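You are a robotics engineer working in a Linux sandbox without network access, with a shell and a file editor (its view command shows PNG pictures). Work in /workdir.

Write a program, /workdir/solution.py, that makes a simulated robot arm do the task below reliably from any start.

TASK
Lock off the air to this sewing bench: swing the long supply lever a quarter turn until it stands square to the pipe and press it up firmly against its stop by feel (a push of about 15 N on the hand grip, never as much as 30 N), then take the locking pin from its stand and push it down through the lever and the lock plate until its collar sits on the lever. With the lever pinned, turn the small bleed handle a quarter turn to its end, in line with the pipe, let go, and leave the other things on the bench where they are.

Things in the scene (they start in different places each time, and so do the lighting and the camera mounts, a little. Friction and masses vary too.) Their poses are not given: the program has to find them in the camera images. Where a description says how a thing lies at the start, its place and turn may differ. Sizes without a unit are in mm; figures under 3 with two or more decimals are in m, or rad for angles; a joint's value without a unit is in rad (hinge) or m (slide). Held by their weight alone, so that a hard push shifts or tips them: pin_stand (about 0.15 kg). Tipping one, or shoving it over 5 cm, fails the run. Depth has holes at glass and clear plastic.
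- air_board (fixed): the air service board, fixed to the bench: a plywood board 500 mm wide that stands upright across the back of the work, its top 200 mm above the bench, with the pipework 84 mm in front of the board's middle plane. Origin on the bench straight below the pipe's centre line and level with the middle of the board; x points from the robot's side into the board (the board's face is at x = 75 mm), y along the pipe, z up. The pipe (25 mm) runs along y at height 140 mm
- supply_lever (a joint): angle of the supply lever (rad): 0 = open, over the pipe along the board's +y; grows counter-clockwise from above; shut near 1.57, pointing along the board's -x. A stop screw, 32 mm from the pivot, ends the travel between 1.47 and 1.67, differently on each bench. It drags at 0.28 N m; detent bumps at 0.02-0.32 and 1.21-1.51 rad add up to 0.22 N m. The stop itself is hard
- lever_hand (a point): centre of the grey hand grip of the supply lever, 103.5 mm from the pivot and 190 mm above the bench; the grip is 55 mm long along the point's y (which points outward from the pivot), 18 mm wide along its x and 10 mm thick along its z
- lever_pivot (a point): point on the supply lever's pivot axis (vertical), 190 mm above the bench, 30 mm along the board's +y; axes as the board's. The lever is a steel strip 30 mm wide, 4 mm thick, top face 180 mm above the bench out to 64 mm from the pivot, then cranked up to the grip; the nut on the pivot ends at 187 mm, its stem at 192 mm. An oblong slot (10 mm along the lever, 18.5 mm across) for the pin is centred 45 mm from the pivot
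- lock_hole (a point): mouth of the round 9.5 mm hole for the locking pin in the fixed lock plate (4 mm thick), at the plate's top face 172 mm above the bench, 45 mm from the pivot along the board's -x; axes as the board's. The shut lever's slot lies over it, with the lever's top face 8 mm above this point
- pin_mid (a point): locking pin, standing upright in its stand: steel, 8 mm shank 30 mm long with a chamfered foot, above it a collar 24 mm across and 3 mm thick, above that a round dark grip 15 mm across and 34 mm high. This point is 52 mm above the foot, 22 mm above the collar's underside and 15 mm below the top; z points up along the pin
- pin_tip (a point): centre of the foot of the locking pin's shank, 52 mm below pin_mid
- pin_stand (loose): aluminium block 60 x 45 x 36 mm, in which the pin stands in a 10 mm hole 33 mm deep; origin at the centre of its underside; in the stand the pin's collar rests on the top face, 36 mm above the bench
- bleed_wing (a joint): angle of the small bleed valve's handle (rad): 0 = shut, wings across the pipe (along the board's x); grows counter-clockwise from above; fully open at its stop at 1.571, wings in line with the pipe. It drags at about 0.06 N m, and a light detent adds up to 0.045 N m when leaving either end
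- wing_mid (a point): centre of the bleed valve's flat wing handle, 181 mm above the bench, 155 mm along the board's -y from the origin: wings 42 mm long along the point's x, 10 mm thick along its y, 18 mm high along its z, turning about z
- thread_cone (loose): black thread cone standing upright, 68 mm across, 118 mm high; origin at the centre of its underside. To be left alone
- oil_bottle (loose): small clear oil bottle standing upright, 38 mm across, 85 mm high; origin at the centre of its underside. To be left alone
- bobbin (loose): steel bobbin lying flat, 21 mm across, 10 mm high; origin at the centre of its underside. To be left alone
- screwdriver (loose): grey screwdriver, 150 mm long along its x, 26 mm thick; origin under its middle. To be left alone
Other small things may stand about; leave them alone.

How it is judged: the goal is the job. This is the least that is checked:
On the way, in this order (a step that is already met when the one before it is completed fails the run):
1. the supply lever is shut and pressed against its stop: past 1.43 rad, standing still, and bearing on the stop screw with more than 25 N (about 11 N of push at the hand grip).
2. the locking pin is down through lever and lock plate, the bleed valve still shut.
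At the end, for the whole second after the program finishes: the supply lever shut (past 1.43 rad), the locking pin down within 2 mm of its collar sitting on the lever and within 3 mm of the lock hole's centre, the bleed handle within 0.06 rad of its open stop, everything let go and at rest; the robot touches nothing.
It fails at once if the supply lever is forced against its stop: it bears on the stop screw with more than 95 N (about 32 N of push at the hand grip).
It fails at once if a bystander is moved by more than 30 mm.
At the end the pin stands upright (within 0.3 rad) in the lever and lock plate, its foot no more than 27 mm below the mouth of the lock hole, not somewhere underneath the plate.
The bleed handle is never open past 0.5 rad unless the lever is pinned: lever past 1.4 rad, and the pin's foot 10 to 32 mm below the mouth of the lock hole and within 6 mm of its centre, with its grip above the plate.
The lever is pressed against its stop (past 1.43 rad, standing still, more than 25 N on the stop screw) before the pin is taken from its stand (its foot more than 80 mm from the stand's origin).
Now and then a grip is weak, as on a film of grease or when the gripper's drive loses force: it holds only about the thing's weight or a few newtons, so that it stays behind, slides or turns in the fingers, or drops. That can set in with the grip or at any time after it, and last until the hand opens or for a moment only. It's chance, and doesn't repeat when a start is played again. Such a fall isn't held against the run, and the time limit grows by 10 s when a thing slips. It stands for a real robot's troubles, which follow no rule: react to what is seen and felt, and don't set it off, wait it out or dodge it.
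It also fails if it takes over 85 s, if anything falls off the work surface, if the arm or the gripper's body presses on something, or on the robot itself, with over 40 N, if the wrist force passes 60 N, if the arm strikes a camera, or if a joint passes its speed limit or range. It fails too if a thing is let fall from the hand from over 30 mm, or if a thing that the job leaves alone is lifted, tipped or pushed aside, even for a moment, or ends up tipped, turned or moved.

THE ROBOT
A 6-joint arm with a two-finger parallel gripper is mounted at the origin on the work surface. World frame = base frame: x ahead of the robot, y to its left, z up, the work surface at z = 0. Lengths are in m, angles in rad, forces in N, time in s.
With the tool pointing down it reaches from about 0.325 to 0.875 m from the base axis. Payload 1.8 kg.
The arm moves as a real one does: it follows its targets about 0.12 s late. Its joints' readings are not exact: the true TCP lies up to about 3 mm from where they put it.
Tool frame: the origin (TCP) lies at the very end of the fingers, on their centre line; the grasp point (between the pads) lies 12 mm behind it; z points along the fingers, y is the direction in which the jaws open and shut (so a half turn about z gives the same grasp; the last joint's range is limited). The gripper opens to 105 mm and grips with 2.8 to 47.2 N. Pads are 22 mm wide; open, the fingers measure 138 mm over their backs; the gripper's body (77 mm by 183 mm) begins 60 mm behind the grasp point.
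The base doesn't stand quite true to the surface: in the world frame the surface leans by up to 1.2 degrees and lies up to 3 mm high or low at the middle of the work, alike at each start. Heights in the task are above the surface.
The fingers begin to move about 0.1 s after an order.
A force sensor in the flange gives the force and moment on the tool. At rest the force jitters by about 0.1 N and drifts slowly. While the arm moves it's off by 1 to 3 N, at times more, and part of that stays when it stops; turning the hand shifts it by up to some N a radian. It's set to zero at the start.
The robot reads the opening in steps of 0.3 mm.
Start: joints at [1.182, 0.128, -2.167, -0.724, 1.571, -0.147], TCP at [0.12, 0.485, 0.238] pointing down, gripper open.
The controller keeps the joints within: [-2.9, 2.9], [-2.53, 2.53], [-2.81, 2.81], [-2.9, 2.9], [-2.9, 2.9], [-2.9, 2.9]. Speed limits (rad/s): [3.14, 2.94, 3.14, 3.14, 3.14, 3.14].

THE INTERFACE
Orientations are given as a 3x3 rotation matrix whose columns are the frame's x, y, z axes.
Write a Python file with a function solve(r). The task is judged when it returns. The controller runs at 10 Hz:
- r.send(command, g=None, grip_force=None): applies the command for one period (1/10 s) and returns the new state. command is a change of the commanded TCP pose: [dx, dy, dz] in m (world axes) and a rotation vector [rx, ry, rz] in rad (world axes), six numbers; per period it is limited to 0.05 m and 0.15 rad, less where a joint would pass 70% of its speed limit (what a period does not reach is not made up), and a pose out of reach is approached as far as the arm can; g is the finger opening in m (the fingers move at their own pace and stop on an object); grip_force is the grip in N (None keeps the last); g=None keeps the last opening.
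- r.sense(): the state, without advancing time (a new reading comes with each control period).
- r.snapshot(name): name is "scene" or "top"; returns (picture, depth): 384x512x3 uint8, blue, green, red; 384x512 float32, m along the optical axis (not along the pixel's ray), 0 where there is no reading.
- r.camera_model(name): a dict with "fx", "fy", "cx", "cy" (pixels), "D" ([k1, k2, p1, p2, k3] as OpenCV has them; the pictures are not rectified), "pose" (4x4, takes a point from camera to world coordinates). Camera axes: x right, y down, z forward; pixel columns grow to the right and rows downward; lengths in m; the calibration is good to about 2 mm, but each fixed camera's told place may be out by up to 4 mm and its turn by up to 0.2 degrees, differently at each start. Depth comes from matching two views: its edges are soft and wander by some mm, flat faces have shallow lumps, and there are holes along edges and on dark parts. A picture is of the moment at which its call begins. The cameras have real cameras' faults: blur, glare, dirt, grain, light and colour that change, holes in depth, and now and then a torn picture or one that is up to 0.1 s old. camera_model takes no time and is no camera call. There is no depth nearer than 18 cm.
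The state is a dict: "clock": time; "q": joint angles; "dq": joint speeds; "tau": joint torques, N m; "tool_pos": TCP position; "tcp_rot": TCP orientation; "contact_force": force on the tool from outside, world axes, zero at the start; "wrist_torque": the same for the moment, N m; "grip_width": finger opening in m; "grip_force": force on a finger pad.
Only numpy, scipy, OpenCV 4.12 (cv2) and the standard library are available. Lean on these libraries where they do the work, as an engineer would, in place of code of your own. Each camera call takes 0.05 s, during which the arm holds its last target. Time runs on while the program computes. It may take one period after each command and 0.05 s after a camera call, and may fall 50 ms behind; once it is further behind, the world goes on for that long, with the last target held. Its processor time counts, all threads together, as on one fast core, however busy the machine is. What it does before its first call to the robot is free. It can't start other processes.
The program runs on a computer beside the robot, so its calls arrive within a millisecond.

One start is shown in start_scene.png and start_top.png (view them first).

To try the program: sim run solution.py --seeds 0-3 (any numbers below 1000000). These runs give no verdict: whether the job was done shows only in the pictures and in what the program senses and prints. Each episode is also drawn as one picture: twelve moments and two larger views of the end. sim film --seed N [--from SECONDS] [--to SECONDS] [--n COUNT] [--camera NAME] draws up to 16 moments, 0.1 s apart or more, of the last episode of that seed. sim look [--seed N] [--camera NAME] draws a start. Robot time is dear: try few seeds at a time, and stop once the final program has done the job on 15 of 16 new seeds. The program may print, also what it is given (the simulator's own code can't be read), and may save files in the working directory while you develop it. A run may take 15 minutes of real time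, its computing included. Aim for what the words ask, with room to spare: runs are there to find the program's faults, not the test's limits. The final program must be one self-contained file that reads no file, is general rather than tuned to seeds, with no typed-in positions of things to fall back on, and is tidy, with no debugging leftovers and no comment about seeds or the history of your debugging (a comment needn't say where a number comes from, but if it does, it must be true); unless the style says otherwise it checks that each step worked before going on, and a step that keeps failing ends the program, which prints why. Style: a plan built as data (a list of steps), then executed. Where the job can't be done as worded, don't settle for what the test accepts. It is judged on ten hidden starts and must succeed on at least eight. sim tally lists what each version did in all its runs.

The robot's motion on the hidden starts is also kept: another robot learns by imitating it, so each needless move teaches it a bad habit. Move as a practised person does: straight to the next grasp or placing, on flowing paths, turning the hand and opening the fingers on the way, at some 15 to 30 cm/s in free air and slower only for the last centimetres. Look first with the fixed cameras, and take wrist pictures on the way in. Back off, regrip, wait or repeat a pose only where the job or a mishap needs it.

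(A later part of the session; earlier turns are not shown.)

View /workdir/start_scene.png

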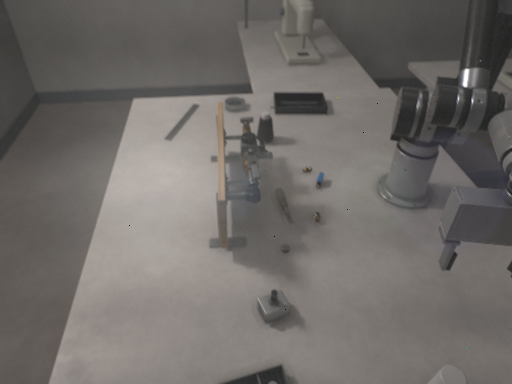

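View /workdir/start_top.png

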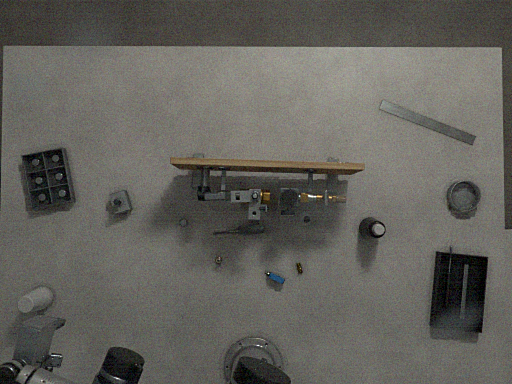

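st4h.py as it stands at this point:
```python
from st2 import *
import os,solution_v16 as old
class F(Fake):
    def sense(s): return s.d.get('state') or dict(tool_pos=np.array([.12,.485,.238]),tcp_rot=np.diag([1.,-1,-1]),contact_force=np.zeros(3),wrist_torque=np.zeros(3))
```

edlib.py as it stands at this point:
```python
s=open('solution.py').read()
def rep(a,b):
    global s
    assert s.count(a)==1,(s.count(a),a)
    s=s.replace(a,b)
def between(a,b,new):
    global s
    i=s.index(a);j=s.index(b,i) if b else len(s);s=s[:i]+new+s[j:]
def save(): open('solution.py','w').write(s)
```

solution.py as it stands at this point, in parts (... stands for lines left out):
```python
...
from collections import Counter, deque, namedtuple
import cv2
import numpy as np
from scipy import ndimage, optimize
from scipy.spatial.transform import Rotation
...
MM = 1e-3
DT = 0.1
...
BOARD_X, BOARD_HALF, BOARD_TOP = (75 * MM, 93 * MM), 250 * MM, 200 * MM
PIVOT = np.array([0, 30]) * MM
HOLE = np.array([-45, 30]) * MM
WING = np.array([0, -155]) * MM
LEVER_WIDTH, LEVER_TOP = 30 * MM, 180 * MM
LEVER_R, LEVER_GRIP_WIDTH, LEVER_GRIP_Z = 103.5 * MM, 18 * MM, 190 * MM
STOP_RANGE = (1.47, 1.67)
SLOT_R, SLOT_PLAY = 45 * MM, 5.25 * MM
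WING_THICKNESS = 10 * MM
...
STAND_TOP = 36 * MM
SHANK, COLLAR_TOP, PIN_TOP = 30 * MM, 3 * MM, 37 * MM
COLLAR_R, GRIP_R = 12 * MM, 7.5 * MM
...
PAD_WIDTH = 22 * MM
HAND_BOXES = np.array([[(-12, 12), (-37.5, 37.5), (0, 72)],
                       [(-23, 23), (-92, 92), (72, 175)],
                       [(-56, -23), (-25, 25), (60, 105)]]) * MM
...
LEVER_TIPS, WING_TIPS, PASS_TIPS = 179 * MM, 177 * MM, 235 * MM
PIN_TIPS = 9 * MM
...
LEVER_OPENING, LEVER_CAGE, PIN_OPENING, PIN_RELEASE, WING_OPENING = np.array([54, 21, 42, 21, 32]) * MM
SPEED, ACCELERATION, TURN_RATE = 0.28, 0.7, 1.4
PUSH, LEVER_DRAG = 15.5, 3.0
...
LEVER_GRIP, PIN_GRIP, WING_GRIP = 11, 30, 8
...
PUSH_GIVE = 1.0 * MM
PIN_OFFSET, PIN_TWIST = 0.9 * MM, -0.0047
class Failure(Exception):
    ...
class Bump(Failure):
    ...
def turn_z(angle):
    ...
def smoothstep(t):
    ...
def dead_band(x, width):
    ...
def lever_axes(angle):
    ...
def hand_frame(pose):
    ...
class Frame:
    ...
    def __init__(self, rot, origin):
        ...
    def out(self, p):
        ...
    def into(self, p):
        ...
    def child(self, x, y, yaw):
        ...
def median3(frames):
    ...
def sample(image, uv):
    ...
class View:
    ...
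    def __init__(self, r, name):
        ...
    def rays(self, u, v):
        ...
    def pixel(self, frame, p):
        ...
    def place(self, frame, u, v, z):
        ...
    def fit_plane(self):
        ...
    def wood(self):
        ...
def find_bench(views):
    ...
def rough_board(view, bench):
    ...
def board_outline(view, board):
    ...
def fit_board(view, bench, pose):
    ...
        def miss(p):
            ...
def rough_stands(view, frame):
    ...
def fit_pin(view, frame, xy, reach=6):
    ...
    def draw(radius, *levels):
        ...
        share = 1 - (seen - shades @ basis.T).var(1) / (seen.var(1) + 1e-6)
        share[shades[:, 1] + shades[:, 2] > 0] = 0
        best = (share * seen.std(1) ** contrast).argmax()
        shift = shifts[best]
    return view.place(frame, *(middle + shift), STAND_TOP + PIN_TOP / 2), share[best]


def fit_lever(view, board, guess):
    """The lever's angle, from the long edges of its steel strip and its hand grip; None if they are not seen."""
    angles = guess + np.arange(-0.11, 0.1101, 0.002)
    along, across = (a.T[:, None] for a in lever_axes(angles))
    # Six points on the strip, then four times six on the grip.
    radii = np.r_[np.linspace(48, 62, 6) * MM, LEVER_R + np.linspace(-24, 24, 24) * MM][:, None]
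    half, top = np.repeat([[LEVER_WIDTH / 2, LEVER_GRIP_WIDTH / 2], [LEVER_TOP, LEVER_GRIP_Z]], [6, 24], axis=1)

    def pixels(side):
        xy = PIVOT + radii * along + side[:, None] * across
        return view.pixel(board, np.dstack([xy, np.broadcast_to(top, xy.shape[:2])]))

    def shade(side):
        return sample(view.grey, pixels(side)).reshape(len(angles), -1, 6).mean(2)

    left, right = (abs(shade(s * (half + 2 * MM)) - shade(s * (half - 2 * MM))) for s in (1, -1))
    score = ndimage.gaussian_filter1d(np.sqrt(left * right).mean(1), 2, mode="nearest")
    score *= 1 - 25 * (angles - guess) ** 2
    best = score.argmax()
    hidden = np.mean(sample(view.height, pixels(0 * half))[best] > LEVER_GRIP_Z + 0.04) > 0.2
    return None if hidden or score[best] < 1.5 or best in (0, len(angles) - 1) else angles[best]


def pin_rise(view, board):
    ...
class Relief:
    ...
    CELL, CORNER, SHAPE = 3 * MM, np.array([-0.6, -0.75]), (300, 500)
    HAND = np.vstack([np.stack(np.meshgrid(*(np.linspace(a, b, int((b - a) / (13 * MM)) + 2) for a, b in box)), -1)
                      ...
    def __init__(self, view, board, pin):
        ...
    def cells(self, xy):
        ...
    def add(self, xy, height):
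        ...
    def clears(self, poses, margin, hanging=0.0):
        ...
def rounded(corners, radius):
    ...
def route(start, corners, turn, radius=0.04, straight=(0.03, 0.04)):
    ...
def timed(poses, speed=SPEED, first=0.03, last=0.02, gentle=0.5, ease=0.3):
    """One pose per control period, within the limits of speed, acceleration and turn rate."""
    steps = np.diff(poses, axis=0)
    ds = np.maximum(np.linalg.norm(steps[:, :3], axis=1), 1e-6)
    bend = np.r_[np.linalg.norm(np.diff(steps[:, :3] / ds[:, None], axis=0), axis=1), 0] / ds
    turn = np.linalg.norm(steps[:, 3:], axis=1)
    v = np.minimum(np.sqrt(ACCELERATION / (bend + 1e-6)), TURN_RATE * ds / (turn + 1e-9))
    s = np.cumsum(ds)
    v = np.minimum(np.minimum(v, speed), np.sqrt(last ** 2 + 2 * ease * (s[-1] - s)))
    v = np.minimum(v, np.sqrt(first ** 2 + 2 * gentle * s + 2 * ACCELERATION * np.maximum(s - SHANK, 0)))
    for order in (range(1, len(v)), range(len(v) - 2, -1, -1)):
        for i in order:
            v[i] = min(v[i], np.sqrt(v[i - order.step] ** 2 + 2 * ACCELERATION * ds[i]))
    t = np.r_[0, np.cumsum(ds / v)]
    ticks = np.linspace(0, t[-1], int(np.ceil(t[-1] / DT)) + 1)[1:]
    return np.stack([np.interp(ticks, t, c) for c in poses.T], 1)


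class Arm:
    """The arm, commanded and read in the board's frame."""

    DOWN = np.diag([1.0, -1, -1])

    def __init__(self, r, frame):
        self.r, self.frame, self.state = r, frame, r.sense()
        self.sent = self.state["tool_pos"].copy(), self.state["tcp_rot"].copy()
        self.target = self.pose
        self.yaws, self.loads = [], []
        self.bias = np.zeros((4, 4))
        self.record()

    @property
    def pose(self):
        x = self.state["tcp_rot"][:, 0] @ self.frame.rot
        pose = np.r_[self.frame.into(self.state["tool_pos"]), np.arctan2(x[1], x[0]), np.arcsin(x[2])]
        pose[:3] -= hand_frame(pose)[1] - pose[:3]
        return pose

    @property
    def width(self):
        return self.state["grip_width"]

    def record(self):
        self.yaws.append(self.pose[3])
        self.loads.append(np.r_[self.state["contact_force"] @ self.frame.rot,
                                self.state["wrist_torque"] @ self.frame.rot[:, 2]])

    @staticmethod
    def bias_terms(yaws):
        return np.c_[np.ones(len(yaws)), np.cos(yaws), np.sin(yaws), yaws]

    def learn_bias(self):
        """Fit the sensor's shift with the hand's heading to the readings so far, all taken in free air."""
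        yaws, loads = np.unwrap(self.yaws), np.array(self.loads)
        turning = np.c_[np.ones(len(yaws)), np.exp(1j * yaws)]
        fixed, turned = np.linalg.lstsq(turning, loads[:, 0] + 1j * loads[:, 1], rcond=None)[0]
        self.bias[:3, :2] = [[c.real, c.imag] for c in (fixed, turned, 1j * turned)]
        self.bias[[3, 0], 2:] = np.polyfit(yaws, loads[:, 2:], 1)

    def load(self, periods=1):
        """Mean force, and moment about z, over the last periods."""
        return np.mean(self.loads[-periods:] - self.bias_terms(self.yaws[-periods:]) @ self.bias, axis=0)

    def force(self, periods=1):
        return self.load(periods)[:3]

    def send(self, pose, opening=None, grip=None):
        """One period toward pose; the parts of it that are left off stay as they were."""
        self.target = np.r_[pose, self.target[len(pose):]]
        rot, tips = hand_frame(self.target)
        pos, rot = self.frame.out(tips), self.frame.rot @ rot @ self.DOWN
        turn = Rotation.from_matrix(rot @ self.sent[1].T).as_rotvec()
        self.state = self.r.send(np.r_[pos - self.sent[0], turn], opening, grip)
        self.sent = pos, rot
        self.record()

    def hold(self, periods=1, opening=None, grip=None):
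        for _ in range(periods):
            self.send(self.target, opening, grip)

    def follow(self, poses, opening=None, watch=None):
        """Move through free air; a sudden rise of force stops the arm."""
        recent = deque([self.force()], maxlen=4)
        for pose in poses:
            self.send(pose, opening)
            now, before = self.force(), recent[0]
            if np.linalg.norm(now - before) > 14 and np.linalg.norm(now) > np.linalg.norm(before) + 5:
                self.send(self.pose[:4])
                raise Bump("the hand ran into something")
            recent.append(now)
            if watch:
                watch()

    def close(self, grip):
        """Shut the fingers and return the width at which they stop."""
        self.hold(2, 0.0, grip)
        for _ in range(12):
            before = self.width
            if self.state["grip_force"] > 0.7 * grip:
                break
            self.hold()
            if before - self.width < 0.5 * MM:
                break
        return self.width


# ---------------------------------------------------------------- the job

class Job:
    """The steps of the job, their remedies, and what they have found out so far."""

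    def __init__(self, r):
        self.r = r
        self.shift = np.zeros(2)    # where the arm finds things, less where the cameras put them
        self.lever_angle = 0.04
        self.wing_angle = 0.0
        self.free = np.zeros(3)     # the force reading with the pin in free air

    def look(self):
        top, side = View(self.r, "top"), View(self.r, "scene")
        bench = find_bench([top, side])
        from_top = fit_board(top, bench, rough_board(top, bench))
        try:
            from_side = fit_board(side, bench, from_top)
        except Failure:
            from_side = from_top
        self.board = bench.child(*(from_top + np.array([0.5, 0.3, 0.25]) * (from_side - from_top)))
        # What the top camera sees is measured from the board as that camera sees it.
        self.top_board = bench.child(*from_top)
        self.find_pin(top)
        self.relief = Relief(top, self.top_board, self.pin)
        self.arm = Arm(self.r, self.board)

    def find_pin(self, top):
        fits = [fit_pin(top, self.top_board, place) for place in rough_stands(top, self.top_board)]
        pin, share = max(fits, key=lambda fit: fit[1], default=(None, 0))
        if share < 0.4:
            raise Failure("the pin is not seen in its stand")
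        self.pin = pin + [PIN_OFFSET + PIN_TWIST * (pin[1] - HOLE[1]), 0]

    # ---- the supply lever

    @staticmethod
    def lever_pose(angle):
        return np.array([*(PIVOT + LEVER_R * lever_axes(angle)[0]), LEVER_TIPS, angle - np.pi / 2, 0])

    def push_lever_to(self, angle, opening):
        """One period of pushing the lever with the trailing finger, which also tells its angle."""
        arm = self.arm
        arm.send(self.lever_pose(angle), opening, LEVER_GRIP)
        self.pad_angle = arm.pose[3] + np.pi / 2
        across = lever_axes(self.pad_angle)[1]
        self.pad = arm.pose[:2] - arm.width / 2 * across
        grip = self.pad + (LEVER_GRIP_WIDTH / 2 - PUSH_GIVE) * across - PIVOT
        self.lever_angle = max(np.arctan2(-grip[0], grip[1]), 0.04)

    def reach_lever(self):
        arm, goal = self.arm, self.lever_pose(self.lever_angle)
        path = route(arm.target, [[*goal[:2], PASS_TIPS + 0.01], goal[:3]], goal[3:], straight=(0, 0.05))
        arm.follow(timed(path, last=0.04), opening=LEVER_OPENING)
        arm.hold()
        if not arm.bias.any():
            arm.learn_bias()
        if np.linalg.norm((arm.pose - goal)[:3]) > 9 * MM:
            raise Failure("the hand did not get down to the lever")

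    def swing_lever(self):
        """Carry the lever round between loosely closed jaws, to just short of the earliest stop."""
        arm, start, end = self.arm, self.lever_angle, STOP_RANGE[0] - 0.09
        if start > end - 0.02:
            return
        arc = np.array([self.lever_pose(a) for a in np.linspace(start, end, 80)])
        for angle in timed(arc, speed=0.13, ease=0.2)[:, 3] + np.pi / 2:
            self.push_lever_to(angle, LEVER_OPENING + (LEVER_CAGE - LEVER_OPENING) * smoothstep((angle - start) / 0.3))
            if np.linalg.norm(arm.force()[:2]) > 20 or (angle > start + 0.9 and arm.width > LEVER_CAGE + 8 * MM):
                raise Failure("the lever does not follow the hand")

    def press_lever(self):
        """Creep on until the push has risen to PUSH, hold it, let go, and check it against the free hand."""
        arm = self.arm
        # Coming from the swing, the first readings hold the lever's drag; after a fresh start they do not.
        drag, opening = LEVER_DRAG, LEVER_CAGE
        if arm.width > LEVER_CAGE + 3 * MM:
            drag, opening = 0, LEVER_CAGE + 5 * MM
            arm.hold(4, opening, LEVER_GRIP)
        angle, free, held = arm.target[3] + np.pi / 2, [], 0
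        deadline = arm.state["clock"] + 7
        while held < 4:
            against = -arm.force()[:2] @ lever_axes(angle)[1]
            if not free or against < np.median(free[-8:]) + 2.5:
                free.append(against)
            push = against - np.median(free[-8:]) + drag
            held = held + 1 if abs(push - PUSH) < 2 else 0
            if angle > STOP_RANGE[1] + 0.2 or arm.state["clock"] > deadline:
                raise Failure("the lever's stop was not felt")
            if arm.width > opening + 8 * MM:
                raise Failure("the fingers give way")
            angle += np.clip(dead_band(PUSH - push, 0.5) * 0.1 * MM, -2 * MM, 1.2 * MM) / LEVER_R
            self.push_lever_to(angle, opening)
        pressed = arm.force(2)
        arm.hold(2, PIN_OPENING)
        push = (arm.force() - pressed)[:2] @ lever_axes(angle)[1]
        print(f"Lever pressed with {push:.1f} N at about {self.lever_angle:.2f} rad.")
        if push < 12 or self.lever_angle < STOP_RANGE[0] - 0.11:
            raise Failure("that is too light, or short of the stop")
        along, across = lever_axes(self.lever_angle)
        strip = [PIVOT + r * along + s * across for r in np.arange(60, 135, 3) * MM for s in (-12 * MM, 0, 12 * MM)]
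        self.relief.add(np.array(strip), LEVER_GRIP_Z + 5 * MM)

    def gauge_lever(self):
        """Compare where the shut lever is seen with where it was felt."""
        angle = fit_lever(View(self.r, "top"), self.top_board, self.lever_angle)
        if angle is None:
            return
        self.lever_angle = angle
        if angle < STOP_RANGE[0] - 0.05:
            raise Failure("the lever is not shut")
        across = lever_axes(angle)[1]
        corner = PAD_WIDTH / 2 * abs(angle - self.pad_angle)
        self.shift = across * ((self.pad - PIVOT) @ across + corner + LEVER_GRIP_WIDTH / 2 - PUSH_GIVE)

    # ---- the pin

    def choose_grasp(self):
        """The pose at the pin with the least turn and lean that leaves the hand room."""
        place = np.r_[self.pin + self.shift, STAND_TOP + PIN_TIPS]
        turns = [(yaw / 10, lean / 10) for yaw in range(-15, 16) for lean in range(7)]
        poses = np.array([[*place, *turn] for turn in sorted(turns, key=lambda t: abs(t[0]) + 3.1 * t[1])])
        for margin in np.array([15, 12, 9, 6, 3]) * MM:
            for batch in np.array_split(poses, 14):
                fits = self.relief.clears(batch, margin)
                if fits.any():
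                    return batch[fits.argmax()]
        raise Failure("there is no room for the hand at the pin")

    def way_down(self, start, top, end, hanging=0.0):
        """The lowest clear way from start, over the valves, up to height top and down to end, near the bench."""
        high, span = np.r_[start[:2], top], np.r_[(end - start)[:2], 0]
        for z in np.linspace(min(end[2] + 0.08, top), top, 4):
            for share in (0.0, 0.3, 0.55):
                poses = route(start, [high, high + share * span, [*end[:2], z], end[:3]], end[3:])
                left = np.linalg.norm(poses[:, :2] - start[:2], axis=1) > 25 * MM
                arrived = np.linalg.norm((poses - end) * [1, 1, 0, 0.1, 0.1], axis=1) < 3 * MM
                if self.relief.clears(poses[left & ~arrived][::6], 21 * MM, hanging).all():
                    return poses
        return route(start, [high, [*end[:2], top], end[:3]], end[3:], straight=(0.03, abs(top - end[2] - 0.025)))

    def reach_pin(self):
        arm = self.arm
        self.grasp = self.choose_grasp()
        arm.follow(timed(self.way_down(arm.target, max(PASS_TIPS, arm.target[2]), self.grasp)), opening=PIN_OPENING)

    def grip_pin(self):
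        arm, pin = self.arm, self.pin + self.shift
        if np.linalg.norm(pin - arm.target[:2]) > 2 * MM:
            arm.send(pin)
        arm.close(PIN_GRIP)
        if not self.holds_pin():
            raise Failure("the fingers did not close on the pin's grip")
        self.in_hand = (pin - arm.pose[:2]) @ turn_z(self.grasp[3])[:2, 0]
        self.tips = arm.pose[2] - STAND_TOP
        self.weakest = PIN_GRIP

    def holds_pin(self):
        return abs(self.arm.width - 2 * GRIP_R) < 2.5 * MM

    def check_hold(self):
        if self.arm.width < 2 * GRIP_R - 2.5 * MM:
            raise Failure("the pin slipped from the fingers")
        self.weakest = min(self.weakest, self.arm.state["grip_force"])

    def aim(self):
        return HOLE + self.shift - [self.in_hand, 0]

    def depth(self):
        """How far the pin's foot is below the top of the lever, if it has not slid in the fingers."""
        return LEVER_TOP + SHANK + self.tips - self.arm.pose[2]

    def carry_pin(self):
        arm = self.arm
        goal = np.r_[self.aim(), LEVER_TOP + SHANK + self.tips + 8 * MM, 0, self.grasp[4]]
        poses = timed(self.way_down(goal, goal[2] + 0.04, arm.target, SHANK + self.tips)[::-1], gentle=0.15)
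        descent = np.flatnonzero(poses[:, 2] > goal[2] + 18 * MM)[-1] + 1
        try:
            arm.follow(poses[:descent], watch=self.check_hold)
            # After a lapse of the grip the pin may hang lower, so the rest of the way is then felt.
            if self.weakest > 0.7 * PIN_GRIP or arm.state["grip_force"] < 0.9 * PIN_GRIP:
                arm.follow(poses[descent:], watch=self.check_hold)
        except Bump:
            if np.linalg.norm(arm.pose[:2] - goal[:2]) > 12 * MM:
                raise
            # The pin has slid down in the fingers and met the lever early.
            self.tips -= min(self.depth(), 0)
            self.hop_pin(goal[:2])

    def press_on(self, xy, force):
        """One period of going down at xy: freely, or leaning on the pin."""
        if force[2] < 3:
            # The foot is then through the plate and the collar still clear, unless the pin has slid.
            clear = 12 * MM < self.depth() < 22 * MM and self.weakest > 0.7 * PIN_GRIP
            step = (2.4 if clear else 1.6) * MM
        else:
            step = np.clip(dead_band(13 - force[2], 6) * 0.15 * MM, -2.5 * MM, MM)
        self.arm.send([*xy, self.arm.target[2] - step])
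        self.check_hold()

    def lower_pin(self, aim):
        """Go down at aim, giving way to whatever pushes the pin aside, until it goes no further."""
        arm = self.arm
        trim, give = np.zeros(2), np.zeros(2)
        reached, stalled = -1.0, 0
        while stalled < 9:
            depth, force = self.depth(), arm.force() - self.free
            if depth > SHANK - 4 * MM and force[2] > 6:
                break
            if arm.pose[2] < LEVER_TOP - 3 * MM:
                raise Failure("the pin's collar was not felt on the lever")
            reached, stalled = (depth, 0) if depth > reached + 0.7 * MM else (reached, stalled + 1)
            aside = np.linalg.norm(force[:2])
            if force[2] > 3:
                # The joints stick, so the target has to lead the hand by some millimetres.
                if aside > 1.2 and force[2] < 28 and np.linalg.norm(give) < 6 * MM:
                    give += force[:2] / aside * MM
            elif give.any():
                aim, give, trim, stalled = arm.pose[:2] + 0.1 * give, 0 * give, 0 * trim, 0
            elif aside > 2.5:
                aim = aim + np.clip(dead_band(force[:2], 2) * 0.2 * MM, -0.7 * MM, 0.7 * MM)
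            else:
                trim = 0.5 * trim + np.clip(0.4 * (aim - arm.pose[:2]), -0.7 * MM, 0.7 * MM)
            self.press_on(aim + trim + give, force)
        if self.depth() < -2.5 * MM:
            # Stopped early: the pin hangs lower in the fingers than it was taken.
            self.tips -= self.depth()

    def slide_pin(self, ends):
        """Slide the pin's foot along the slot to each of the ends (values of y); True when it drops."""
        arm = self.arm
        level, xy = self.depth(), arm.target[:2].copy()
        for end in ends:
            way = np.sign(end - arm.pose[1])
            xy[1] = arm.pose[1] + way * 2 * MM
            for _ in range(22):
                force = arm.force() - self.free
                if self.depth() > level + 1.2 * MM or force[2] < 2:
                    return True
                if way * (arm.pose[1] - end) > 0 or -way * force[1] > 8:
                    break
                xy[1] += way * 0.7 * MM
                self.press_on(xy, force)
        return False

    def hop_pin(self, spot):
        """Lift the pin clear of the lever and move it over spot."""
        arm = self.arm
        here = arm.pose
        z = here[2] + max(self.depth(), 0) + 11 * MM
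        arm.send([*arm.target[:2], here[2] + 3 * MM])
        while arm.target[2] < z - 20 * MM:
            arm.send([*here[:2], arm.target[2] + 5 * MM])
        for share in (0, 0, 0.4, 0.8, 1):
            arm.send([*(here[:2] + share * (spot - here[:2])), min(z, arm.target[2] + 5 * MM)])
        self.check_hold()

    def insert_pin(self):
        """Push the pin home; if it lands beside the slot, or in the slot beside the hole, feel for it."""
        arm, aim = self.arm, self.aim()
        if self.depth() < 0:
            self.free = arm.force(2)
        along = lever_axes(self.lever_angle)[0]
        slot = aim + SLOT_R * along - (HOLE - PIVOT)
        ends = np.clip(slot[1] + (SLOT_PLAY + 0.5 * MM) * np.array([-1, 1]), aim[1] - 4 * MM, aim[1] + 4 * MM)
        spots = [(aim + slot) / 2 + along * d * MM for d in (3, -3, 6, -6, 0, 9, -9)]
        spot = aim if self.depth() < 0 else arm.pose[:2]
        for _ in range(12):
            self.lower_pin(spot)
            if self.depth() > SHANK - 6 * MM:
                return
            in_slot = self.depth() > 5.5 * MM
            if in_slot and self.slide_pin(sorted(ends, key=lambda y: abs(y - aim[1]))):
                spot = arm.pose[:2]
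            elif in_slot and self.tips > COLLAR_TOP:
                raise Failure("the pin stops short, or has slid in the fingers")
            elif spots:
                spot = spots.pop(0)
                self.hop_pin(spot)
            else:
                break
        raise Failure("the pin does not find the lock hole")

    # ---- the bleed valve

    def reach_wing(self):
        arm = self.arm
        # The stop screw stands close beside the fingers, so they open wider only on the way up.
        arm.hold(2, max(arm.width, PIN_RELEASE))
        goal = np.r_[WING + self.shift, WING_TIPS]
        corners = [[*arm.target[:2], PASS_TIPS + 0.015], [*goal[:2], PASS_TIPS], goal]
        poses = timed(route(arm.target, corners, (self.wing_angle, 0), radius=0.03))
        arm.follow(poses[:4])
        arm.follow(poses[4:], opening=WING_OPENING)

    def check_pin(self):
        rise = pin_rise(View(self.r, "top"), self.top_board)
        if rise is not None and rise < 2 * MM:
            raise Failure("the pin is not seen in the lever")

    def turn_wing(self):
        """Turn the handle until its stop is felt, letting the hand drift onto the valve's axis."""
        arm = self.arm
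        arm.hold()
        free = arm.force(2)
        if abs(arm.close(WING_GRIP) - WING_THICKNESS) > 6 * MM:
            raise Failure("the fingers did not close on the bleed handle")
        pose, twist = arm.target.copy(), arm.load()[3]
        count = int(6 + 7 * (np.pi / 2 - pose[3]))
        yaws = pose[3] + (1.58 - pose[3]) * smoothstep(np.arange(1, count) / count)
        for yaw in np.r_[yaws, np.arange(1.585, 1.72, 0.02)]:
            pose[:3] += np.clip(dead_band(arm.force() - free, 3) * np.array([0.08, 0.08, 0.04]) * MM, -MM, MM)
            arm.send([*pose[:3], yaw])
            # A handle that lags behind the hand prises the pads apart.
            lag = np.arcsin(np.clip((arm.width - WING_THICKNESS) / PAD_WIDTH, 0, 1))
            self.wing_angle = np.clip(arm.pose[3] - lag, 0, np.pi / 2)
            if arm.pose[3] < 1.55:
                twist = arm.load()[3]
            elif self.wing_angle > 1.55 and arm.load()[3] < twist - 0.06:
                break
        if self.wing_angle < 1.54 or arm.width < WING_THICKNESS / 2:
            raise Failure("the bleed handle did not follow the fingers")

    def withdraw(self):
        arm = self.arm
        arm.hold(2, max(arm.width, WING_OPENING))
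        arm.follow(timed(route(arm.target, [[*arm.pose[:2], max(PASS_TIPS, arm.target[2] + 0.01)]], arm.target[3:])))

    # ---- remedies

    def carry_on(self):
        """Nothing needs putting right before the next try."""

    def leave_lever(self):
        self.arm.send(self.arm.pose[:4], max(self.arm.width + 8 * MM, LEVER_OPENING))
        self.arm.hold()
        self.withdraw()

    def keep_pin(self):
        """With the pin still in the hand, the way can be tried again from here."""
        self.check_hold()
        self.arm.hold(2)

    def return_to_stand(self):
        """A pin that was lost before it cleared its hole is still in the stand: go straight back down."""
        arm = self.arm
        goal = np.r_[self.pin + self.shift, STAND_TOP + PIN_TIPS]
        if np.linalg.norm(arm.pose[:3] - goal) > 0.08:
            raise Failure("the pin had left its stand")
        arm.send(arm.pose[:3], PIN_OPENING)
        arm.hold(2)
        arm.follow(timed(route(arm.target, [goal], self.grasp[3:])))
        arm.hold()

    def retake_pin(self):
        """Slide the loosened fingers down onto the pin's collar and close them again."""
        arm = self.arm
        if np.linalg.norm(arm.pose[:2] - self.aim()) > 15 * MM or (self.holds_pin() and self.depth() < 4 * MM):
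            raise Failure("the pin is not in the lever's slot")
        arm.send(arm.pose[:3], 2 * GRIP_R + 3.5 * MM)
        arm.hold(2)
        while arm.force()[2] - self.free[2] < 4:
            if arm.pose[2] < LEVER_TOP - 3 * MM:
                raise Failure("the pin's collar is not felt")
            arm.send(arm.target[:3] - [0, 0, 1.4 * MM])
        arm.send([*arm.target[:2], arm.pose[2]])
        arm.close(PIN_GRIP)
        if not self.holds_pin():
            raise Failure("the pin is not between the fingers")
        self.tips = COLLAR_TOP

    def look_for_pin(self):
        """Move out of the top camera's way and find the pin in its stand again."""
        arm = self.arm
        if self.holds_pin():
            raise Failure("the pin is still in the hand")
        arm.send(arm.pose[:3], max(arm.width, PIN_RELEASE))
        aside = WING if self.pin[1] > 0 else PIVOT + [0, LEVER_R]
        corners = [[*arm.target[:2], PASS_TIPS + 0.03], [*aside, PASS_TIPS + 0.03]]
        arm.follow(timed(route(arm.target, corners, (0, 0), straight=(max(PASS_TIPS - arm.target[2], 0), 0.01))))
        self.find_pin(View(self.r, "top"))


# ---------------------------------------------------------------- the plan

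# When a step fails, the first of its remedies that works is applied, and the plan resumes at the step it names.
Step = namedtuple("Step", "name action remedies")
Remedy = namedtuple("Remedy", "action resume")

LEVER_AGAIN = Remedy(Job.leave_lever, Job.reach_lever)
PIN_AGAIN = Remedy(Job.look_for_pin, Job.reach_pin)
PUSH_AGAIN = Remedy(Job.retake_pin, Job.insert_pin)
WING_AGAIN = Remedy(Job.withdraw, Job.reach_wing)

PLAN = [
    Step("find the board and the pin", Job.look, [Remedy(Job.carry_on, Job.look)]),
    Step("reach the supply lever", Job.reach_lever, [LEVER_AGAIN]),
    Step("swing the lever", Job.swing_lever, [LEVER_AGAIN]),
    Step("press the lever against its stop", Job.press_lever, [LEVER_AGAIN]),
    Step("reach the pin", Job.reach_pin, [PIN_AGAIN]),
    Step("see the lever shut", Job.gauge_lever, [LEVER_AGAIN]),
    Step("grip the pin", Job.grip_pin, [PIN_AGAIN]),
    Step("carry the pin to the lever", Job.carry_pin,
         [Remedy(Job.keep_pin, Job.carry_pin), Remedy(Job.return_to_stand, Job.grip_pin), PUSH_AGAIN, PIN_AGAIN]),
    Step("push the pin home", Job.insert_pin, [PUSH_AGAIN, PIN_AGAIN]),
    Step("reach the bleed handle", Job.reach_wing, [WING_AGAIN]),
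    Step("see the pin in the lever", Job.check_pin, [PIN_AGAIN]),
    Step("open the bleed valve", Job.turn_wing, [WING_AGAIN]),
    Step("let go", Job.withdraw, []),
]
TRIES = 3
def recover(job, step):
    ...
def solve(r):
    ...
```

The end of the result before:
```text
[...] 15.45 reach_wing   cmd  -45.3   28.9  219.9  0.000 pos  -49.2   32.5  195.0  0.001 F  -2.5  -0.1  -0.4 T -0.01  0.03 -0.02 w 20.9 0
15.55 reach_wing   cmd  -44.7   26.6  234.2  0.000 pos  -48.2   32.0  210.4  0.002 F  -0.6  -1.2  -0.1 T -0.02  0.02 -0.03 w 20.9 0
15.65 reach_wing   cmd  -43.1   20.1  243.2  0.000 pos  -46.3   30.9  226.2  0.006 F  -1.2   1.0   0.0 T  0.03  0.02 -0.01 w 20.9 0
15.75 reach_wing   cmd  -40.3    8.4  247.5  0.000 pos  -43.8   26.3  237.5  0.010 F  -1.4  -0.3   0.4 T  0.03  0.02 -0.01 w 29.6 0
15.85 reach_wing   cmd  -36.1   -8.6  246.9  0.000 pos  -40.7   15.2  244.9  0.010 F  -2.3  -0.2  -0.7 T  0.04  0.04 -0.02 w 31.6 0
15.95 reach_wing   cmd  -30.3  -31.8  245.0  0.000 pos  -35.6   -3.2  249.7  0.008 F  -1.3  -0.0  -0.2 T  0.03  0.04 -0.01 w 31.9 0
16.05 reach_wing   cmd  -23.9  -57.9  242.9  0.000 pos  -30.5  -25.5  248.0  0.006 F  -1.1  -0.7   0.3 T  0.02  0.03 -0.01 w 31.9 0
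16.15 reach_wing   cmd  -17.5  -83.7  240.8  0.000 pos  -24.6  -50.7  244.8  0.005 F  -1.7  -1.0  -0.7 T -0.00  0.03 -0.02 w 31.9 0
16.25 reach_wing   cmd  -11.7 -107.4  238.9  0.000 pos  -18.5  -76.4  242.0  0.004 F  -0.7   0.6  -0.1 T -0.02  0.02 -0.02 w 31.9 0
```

```bash
cd /workdir && cp pics/part_1_504.png pics/fail504.png; sim film --seed 504 --from 12.4 --to 16.15 --n 16 --camera scene | tee o.txt; python3 - <<'EOF'
import cv2,numpy as np
def cut(f,idx):
    a=cv2.imread(f);return [cv2.resize(a[225*(i//4)+62:225*(i//4)+112,300*(i%4)+140:300*(i%4)+176],None,fx=6.5,fy=6.5,interpolation=cv2.INTER_LANCZOS4) for i in idx]
n=open('/workdir/o.txt').read().split()[-1]
R=[np.hstack(cut('/workdir/pics/fail504.png',range(6,14))),np.hstack(cut(n,range(0,8))),np.hstack(cut(n,range(8,16)))]
cv2.imwrite('/workdir/pics/z.png',np.clip(np.vstack(R)*1.4,0,255).astype(np.uint8))
EOF
```

View /workdir/pics/z.png

```text
picture: /workdir/pics/part_2_504.png
```

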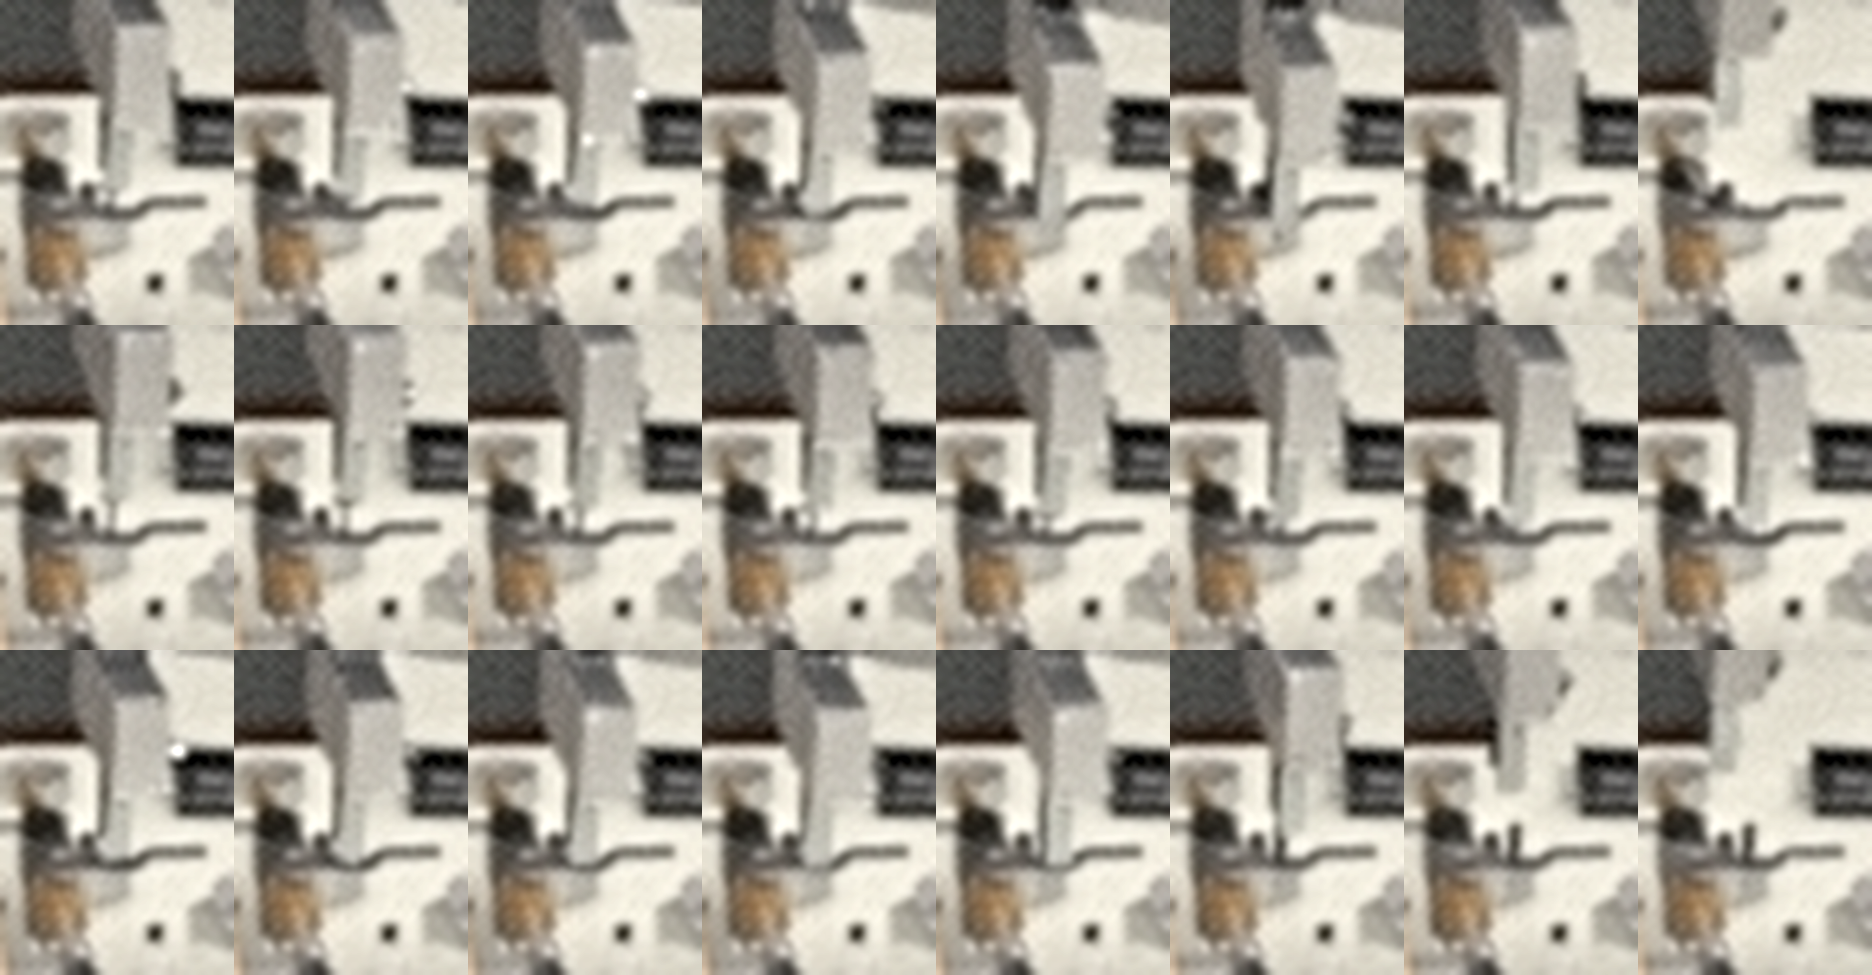

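```bash
cd /workdir && cat > emp.py <<'EOF'
from st4h import *
np.set_printoptions(precision=2)
A=[];Bq=[]
def ev(v,TB):
    fits=[fit_pin(v,TB,p) for p in rough_stands(v,TB)]
    if not fits: return None
    pin,sh=max(fits,key=lambda f:f[1])
    u,w=np.round(v.pixel(TB,[*pin,STAND_TOP+PIN_TOP/2])).astype(int)
    return sh,np.nanpercentile(v.height[w-3:w+4,u-3:u+4],75)*1e3,(np.nanpercentile(v.height[w-3:w+4,u-3:u+4],75)-np.nanmedian(v.height[w-7:w+8,u-7:u+8]))*1e3,pin
for f in sorted(glob.glob('logs/*.pkl')):
    d=pickle.load(open(f,'rb'));j=Job(F(d,0));j.look();a=ev(View(Fake(d,0),'top'),j.top_board);A.append(a[:3])
    if len(d['log'])>190:
        b=ev(View(Fake(d,len(d['snaps'])-6),'top'),j.top_board)
        if b and np.linalg.norm(b[3]-a[3])<.02: Bq.append(b[:3])
print(np.sort(np.array(A),0).T);print(np.sort(np.array(Bq),0).T)
EOF
OMP_NUM_THREADS=1 python3 emp.py
```

```text
[[ 0.67  0.72  0.75  0.78  0.78  0.79  0.79  0.80  0.80  0.80  0.81  0.83  0.84  0.84  0.85  0.85  0.87  0.90  0.90  0.91  0.91  0.92  0.93  0.94  0.94  0.94  0.94  0.94  0.94  0.94  0.95  0.95
   0.96  0.96  0.96]
 [45.09 45.51 46.22 48.87 49.09 49.18 49.67 50.23 50.56 51.10 51.37 51.61 51.80 52.30 52.52 53.03 53.72 53.90 54.30 54.60 54.87 54.91 55.05 55.21 55.79 56.17 56.48 56.53 56.99 57.15 57.17 58.50
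  58.91 59.42 61.27]
 [11.52 13.23 13.71 14.10 14.69 14.83 15.00 15.12 15.24 15.73 15.86 16.05 16.22 16.22 16.24 16.57 16.83 17.31 17.51 17.52 17.64 17.87 18.27 18.50 18.80 19.11 19.44 19.66 20.40 20.48 20.78 21.25
  21.59 22.16 22.43]]
[[ 0.39  0.43  0.44  0.57  0.57  0.58  0.59  0.63  0.64  0.65  0.67  0.69  0.70  0.70  0.72  0.72  0.74  0.74  0.75  0.75  0.78  0.79  0.82  0.83  0.84]
 [29.58 30.16 30.59 31.12 31.27 31.37 32.22 32.90 32.97 33.52 33.55 33.97 34.01 34.38 34.50 35.09 35.66 35.96 36.01 36.68 37.47 37.67 38.20 39.32 40.94]
 [ 0.41  1.20  1.30  1.41  1.49  1.97  2.00  2.18  2.25  2.29  2.42  2.52  2.62  2.73  2.85  3.01  3.16  3.31  3.34  3.43  3.96  4.20  4.56  4.82  5.28]]
```

```bash
cd /workdir && cat > e17.py <<'EOF'
from edlib import *
rep('''def fit_lever(''','''def sticks_up(view, frame, xy):
    """Whether the dark spot at xy is the pin, rather than the stand's empty hole."""
    u, v = np.round(view.pixel(frame, [*xy, STAND_TOP + PIN_TOP / 2])).astype(int)
    # The dark grip may leave holes in the depth.
    patch = np.nan_to_num(view.height[v - 7:v + 8, u - 7:u + 8], nan=STAND_TOP + PIN_TOP / 2)
    return np.percentile(patch[4:-4, 4:-4], 75) - np.median(patch) > 7.5 * MM


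def fit_lever(''')
rep('''        pin, share = max(fits, key=lambda fit: fit[1], default=(None, 0))
''','''        fits = [fit for fit in fits if sticks_up(top, self.top_board, fit[0])]
        pin, share = max(fits, key=lambda fit: fit[1], default=(None, 0))
''')
rep('''    def check_hold(self):
        if self.arm.width < 2 * GRIP_R - 2.5 * MM:
            raise Failure("the pin slipped from the fingers")
''','''    def holds_collar(self):
        return abs(self.arm.width - 2 * COLLAR_R) < 6.5 * MM

    def check_hold(self):
        if self.holds_collar():
            raise Failure("the fingers have slipped onto the pin's collar")
        if not self.holds_pin():
            raise Failure("the pin slipped from the fingers")
''')
rep('''        raise Failure("the pin does not find the lock hole")
''','''        raise Failure("the pin does not find the lock hole")

    def release_pin(self):
        """Ease off and open a little: the stop screw stands close beside the fingers."""
        arm = self.arm
        arm.send(arm.pose[:3] + [0, 0, MM], PIN_RELEASE)
        arm.hold()
        if arm.width > PIN_RELEASE + 1.5 * MM:
            raise Failure("the fingers have slipped onto the pin's collar")
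''')
rep('''        # The stop screw stands close beside the fingers, so they open wider only on the way up.
        arm.hold(2, max(arm.width, PIN_RELEASE))
''','')
between('''        arm.send(arm.pose[:3], 2 * GRIP_R + 3.5 * MM)''','''        while arm.force()[2] - self.free[2] < 4''','''        if self.holds_collar():
            arm.send(arm.pose[:3], 2 * COLLAR_R + 3 * MM)
            arm.hold()
            arm.send(arm.target[:3] + [0, 0, 10 * MM])
            arm.hold()
        else:
            arm.send(arm.pose[:3], 2 * GRIP_R + 3.5 * MM)
        arm.hold(2, 2 * GRIP_R + 3.5 * MM)
''')
rep('''        if self.holds_pin():
            raise Failure("the pin is still in the hand")''','''        if self.holds_pin() or self.holds_collar():
            raise Failure("the pin is still in the hand")''')
rep('''    Step("reach the bleed handle"''','''    Step("let go of the pin", Job.release_pin, [PUSH_AGAIN]),
    Step("reach the bleed handle"''')
rep('Step("let go", Job','Step("let go of the bleed handle", Job')
save()
EOF
python3 e17.py; python3 - <<'EOF'
import re
s=open('/workdir/emp.py').read()
s=s.replace("return sh,np.nanpercentile(v.height[w-3:w+4,u-3:u+4],75)*1e3,(np.nanpercentile(v.height[w-3:w+4,u-3:u+4],75)-np.nanmedian(v.height[w-7:w+8,u-7:u+8]))*1e3,pin","p=np.nan_to_num(v.height[w-7:w+8,u-7:u+8],nan=.0545);return sh,sticks_up(v,TB,pin),(np.percentile(p[4:-4,4:-4],75)-np.median(p))*1e3,pin")
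open('/workdir/emp.py','w').write(s)
EOF
OMP_NUM_THREADS=1 python3 emp.py; sed -n '/def press_on/,$p' solution.py
```

```text
[[ 0.67  0.72  0.75  0.78  0.78  0.79  0.79  0.80  0.80  0.80  0.81  0.83  0.84  0.84  0.85  0.85  0.87  0.90  0.90  0.91  0.91  0.92  0.93  0.94  0.94  0.94  0.94  0.94  0.94  0.94  0.95  0.95
   0.96  0.96  0.96]
 [ 1.00  1.00  1.00  1.00  1.00  1.00  1.00  1.00  1.00  1.00  1.00  1.00  1.00  1.00  1.00  1.00  1.00  1.00  1.00  1.00  1.00  1.00  1.00  1.00  1.00  1.00  1.00  1.00  1.00  1.00  1.00  1.00
   1.00  1.00  1.00]
 [11.56 14.77 14.83 15.00 15.62 15.70 15.86 16.05 16.19 16.24 16.77 16.83 17.31 17.37 17.64 17.87 18.04 18.24 18.26 18.27 18.41 18.72 18.73 19.05 19.20 19.44 19.66 19.97 20.08 20.10 20.45 20.61
  21.03 21.32 22.58]]
[[0.39 0.43 0.44 0.57 0.57 0.58 0.59 0.63 0.64 0.65 0.67 0.69 0.70 0.70 0.72 0.72 0.74 0.74 0.75 0.75 0.78 0.79 0.82 0.83 0.84]
 [0.00 0.00 0.00 0.00 0.00 0.00 0.00 0.00 0.00 0.00 0.00 0.00 0.00 0.00 0.00 0.00 0.00 0.00 0.00 0.00 0.00 0.00 0.00 0.00 0.00]
 [0.39 1.11 1.20 1.30 1.86 1.95 2.18 2.25 2.30 2.47 2.49 2.52 2.67 2.76 2.80 2.85 3.01 3.16 3.29 3.43 3.96 4.19 4.55 4.73 5.28]]
    def press_on(self, xy, force):
        """One period of going down at xy: freely, or leaning on the pin."""
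        if force[2] < 3:
            # The foot is then through the plate and the collar still clear, unless the pin has slid.
            clear = 12 * MM < self.depth() < 22 * MM and self.weakest > 0.7 * PIN_GRIP
            step = (2.4 if clear else 1.6) * MM
        else:
            step = np.clip(dead_band(13 - force[2], 6) * 0.15 * MM, -2.5 * MM, MM)
        self.arm.send([*xy, self.arm.target[2] - step])
        self.check_hold()

    def lower_pin(self, aim):
        """Go down at aim, giving way to whatever pushes the pin aside, until it goes no further."""
        arm = self.arm
        trim, give = np.zeros(2), np.zeros(2)
        reached, stalled = -1.0, 0
        while stalled < 9:
            depth, force = self.depth(), arm.force() - self.free
            if depth > SHANK - 4 * MM and force[2] > 6:
                break
            if arm.pose[2] < LEVER_TOP - 3 * MM:
                raise Failure("the pin's collar was not felt on the lever")
            reached, stalled = (depth, 0) if depth > reached + 0.7 * MM else (reached, stalled + 1)
            aside = np.linalg.norm(force[:2])
            if force[2] > 3:
                # The joints stick, so the target has to lead the hand by some millimetres.
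                if aside > 1.2 and force[2] < 28 and np.linalg.norm(give) < 6 * MM:
                    give += force[:2] / aside * MM
            elif give.any():
                aim, give, trim, stalled = arm.pose[:2] + 0.1 * give, 0 * give, 0 * trim, 0
            elif aside > 2.5:
                aim = aim + np.clip(dead_band(force[:2], 2) * 0.2 * MM, -0.7 * MM, 0.7 * MM)
            else:
                trim = 0.5 * trim + np.clip(0.4 * (aim - arm.pose[:2]), -0.7 * MM, 0.7 * MM)
            self.press_on(aim + trim + give, force)
        if self.depth() < -2.5 * MM:
            # Stopped early: the pin hangs lower in the fingers than it was taken.
            self.tips -= self.depth()

    def slide_pin(self, ends):
        """Slide the pin's foot along the slot to each of the ends (values of y); True when it drops."""
        arm = self.arm
        level, xy = self.depth(), arm.target[:2].copy()
        for end in ends:
            way = np.sign(end - arm.pose[1])
            xy[1] = arm.pose[1] + way * 2 * MM
            for _ in range(22):
                force = arm.force() - self.free
                if self.depth() > level + 1.2 * MM or force[2] < 2:
                    return True
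                if way * (arm.pose[1] - end) > 0 or -way * force[1] > 8:
                    break
                xy[1] += way * 0.7 * MM
                self.press_on(xy, force)
        return False

    def hop_pin(self, spot):
        """Lift the pin clear of the lever and move it over spot."""
        arm = self.arm
        here = arm.pose
        z = here[2] + max(self.depth(), 0) + 11 * MM
        arm.send([*arm.target[:2], here[2] + 3 * MM])
        while arm.target[2] < z - 20 * MM:
            arm.send([*here[:2], arm.target[2] + 5 * MM])
        for share in (0, 0, 0.4, 0.8, 1):
            arm.send([*(here[:2] + share * (spot - here[:2])), min(z, arm.target[2] + 5 * MM)])
        self.check_hold()

    def insert_pin(self):
        """Push the pin home; if it lands beside the slot, or in the slot beside the hole, feel for it."""
        arm, aim = self.arm, self.aim()
        if self.depth() < 0:
            self.free = arm.force(2)
        along = lever_axes(self.lever_angle)[0]
        slot = aim + SLOT_R * along - (HOLE - PIVOT)
        ends = np.clip(slot[1] + (SLOT_PLAY + 0.5 * MM) * np.array([-1, 1]), aim[1] - 4 * MM, aim[1] + 4 * MM)
        spots = [(aim + slot) / 2 + along * d * MM for d in (3, -3, 6, -6, 0, 9, -9)]
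        spot = aim if self.depth() < 0 else arm.pose[:2]
        for _ in range(12):
            self.lower_pin(spot)
            if self.depth() > SHANK - 6 * MM:
                return
            in_slot = self.depth() > 5.5 * MM
            if in_slot and self.slide_pin(sorted(ends, key=lambda y: abs(y - aim[1]))):
                spot = arm.pose[:2]
            elif in_slot and self.tips > COLLAR_TOP:
                raise Failure("the pin stops short, or has slid in the fingers")
            elif spots:
                spot = spots.pop(0)
                self.hop_pin(spot)
            else:
                break
        raise Failure("the pin does not find the lock hole")

    def release_pin(self):
        """Ease off and open a little: the stop screw stands close beside the fingers."""
        arm = self.arm
        arm.send(arm.pose[:3] + [0, 0, MM], PIN_RELEASE)
        arm.hold()
        if arm.width > PIN_RELEASE + 1.5 * MM:
            raise Failure("the fingers have slipped onto the pin's collar")

    # ---- the bleed valve

    def reach_wing(self):
        arm = self.arm
        goal = np.r_[WING + self.shift, WING_TIPS]
        corners = [[*arm.target[:2], PASS_TIPS + 0.015], [*goal[:2], PASS_TIPS], goal]
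        poses = timed(route(arm.target, corners, (self.wing_angle, 0), radius=0.03))
        arm.follow(poses[:4])
        arm.follow(poses[4:], opening=WING_OPENING)

    def check_pin(self):
        rise = pin_rise(View(self.r, "top"), self.top_board)
        if rise is not None and rise < 2 * MM:
            raise Failure("the pin is not seen in the lever")

    def turn_wing(self):
        """Turn the handle until its stop is felt, letting the hand drift onto the valve's axis."""
        arm = self.arm
        arm.hold()
        free = arm.force(2)
        if abs(arm.close(WING_GRIP) - WING_THICKNESS) > 6 * MM:
            raise Failure("the fingers did not close on the bleed handle")
        pose, twist = arm.target.copy(), arm.load()[3]
        count = int(6 + 7 * (np.pi / 2 - pose[3]))
        yaws = pose[3] + (1.58 - pose[3]) * smoothstep(np.arange(1, count) / count)
        for yaw in np.r_[yaws, np.arange(1.585, 1.72, 0.02)]:
            pose[:3] += np.clip(dead_band(arm.force() - free, 3) * np.array([0.08, 0.08, 0.04]) * MM, -MM, MM)
            arm.send([*pose[:3], yaw])
            # A handle that lags behind the hand prises the pads apart.
            lag = np.arcsin(np.clip((arm.width - WING_THICKNESS) / PAD_WIDTH, 0, 1))
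            self.wing_angle = np.clip(arm.pose[3] - lag, 0, np.pi / 2)
            if arm.pose[3] < 1.55:
                twist = arm.load()[3]
            elif self.wing_angle > 1.55 and arm.load()[3] < twist - 0.06:
                break
        if self.wing_angle < 1.54 or arm.width < WING_THICKNESS / 2:
            raise Failure("the bleed handle did not follow the fingers")

    def withdraw(self):
        arm = self.arm
        arm.hold(2, max(arm.width, WING_OPENING))
        arm.follow(timed(route(arm.target, [[*arm.pose[:2], max(PASS_TIPS, arm.target[2] + 0.01)]], arm.target[3:])))

    # ---- remedies

    def carry_on(self):
        """Nothing needs putting right before the next try."""

    def leave_lever(self):
        self.arm.send(self.arm.pose[:4], max(self.arm.width + 8 * MM, LEVER_OPENING))
        self.arm.hold()
        self.withdraw()

    def keep_pin(self):
        """With the pin still in the hand, the way can be tried again from here."""
        self.check_hold()
        self.arm.hold(2)

    def return_to_stand(self):
        """A pin that was lost before it cleared its hole is still in the stand: go straight back down."""
        arm = self.arm
        goal = np.r_[self.pin + self.shift, STAND_TOP + PIN_TIPS]
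        if np.linalg.norm(arm.pose[:3] - goal) > 0.08:
            raise Failure("the pin had left its stand")
        arm.send(arm.pose[:3], PIN_OPENING)
        arm.hold(2)
        arm.follow(timed(route(arm.target, [goal], self.grasp[3:])))
        arm.hold()

    def retake_pin(self):
        """Slide the loosened fingers down onto the pin's collar and close them again."""
        arm = self.arm
        if np.linalg.norm(arm.pose[:2] - self.aim()) > 15 * MM or (self.holds_pin() and self.depth() < 4 * MM):
            raise Failure("the pin is not in the lever's slot")
        if self.holds_collar():
            arm.send(arm.pose[:3], 2 * COLLAR_R + 3 * MM)
            arm.hold()
            arm.send(arm.target[:3] + [0, 0, 10 * MM])
            arm.hold()
        else:
            arm.send(arm.pose[:3], 2 * GRIP_R + 3.5 * MM)
        arm.hold(2, 2 * GRIP_R + 3.5 * MM)
        while arm.force()[2] - self.free[2] < 4:
            if arm.pose[2] < LEVER_TOP - 3 * MM:
                raise Failure("the pin's collar is not felt")
            arm.send(arm.target[:3] - [0, 0, 1.4 * MM])
        arm.send([*arm.target[:2], arm.pose[2]])
        arm.close(PIN_GRIP)
        if not self.holds_pin():
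            raise Failure("the pin is not between the fingers")
        self.tips = COLLAR_TOP

    def look_for_pin(self):
        """Move out of the top camera's way and find the pin in its stand again."""
        arm = self.arm
        if self.holds_pin() or self.holds_collar():
            raise Failure("the pin is still in the hand")
        arm.send(arm.pose[:3], max(arm.width, PIN_RELEASE))
        aside = WING if self.pin[1] > 0 else PIVOT + [0, LEVER_R]
        corners = [[*arm.target[:2], PASS_TIPS + 0.03], [*aside, PASS_TIPS + 0.03]]
        arm.follow(timed(route(arm.target, corners, (0, 0), straight=(max(PASS_TIPS - arm.target[2], 0), 0.01))))
        self.find_pin(View(self.r, "top"))


# ---------------------------------------------------------------- the plan

# When a step fails, the first of its remedies that works is applied, and the plan resumes at the step it names.
Step = namedtuple("Step", "name action remedies")
Remedy = namedtuple("Remedy", "action resume")

LEVER_AGAIN = Remedy(Job.leave_lever, Job.reach_lever)
PIN_AGAIN = Remedy(Job.look_for_pin, Job.reach_pin)
PUSH_AGAIN = Remedy(Job.retake_pin, Job.insert_pin)
WING_AGAIN = Remedy(Job.withdraw, Job.reach_wing)

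PLAN = [
    Step("find the board and the pin", Job.look, [Remedy(Job.carry_on, Job.look)]),
    Step("reach the supply lever", Job.reach_lever, [LEVER_AGAIN]),
    Step("swing the lever", Job.swing_lever, [LEVER_AGAIN]),
    Step("press the lever against its stop", Job.press_lever, [LEVER_AGAIN]),
    Step("reach the pin", Job.reach_pin, [PIN_AGAIN]),
    Step("see the lever shut", Job.gauge_lever, [LEVER_AGAIN]),
    Step("grip the pin", Job.grip_pin, [PIN_AGAIN]),
    Step("carry the pin to the lever", Job.carry_pin,
         [Remedy(Job.keep_pin, Job.carry_pin), Remedy(Job.return_to_stand, Job.grip_pin), PUSH_AGAIN, PIN_AGAIN]),
    Step("push the pin home", Job.insert_pin, [PUSH_AGAIN, PIN_AGAIN]),
    Step("let go of the pin", Job.release_pin, [PUSH_AGAIN]),
    Step("reach the bleed handle", Job.reach_wing, [WING_AGAIN]),
    Step("see the pin in the lever", Job.check_pin, [PIN_AGAIN]),
    Step("open the bleed valve", Job.turn_wing, [WING_AGAIN]),
    Step("let go of the bleed handle", Job.withdraw, []),
]
TRIES = 3


def recover(job, step):
    """Apply the first of the step's remedies that works; returns where in the plan to resume."""
    obstacle = Failure("there is no remedy for that")
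    for remedy in step.remedies:
        try:
            remedy.action(job)
            return [s.action for s in PLAN].index(remedy.resume)
        except Failure as why:
            obstacle = why
    raise obstacle


def solve(r):
    job, failures, index = Job(r), Counter(), 0
    while index < len(PLAN):
        step = PLAN[index]
        try:
            step.action(job)
            index += 1
        except Failure as why:
            print(f"Could not {step.name}: {why}.")
            failures[step.name] += 1
            try:
                if failures[step.name] == TRIES:
                    raise Failure(f"it failed {TRIES} times")
                index = recover(job, step)
            except Failure as reason:
                print(f"Stopped with the job unfinished: {reason}.")
                return
    print("The air is locked off and the bleed valve is open.")
```

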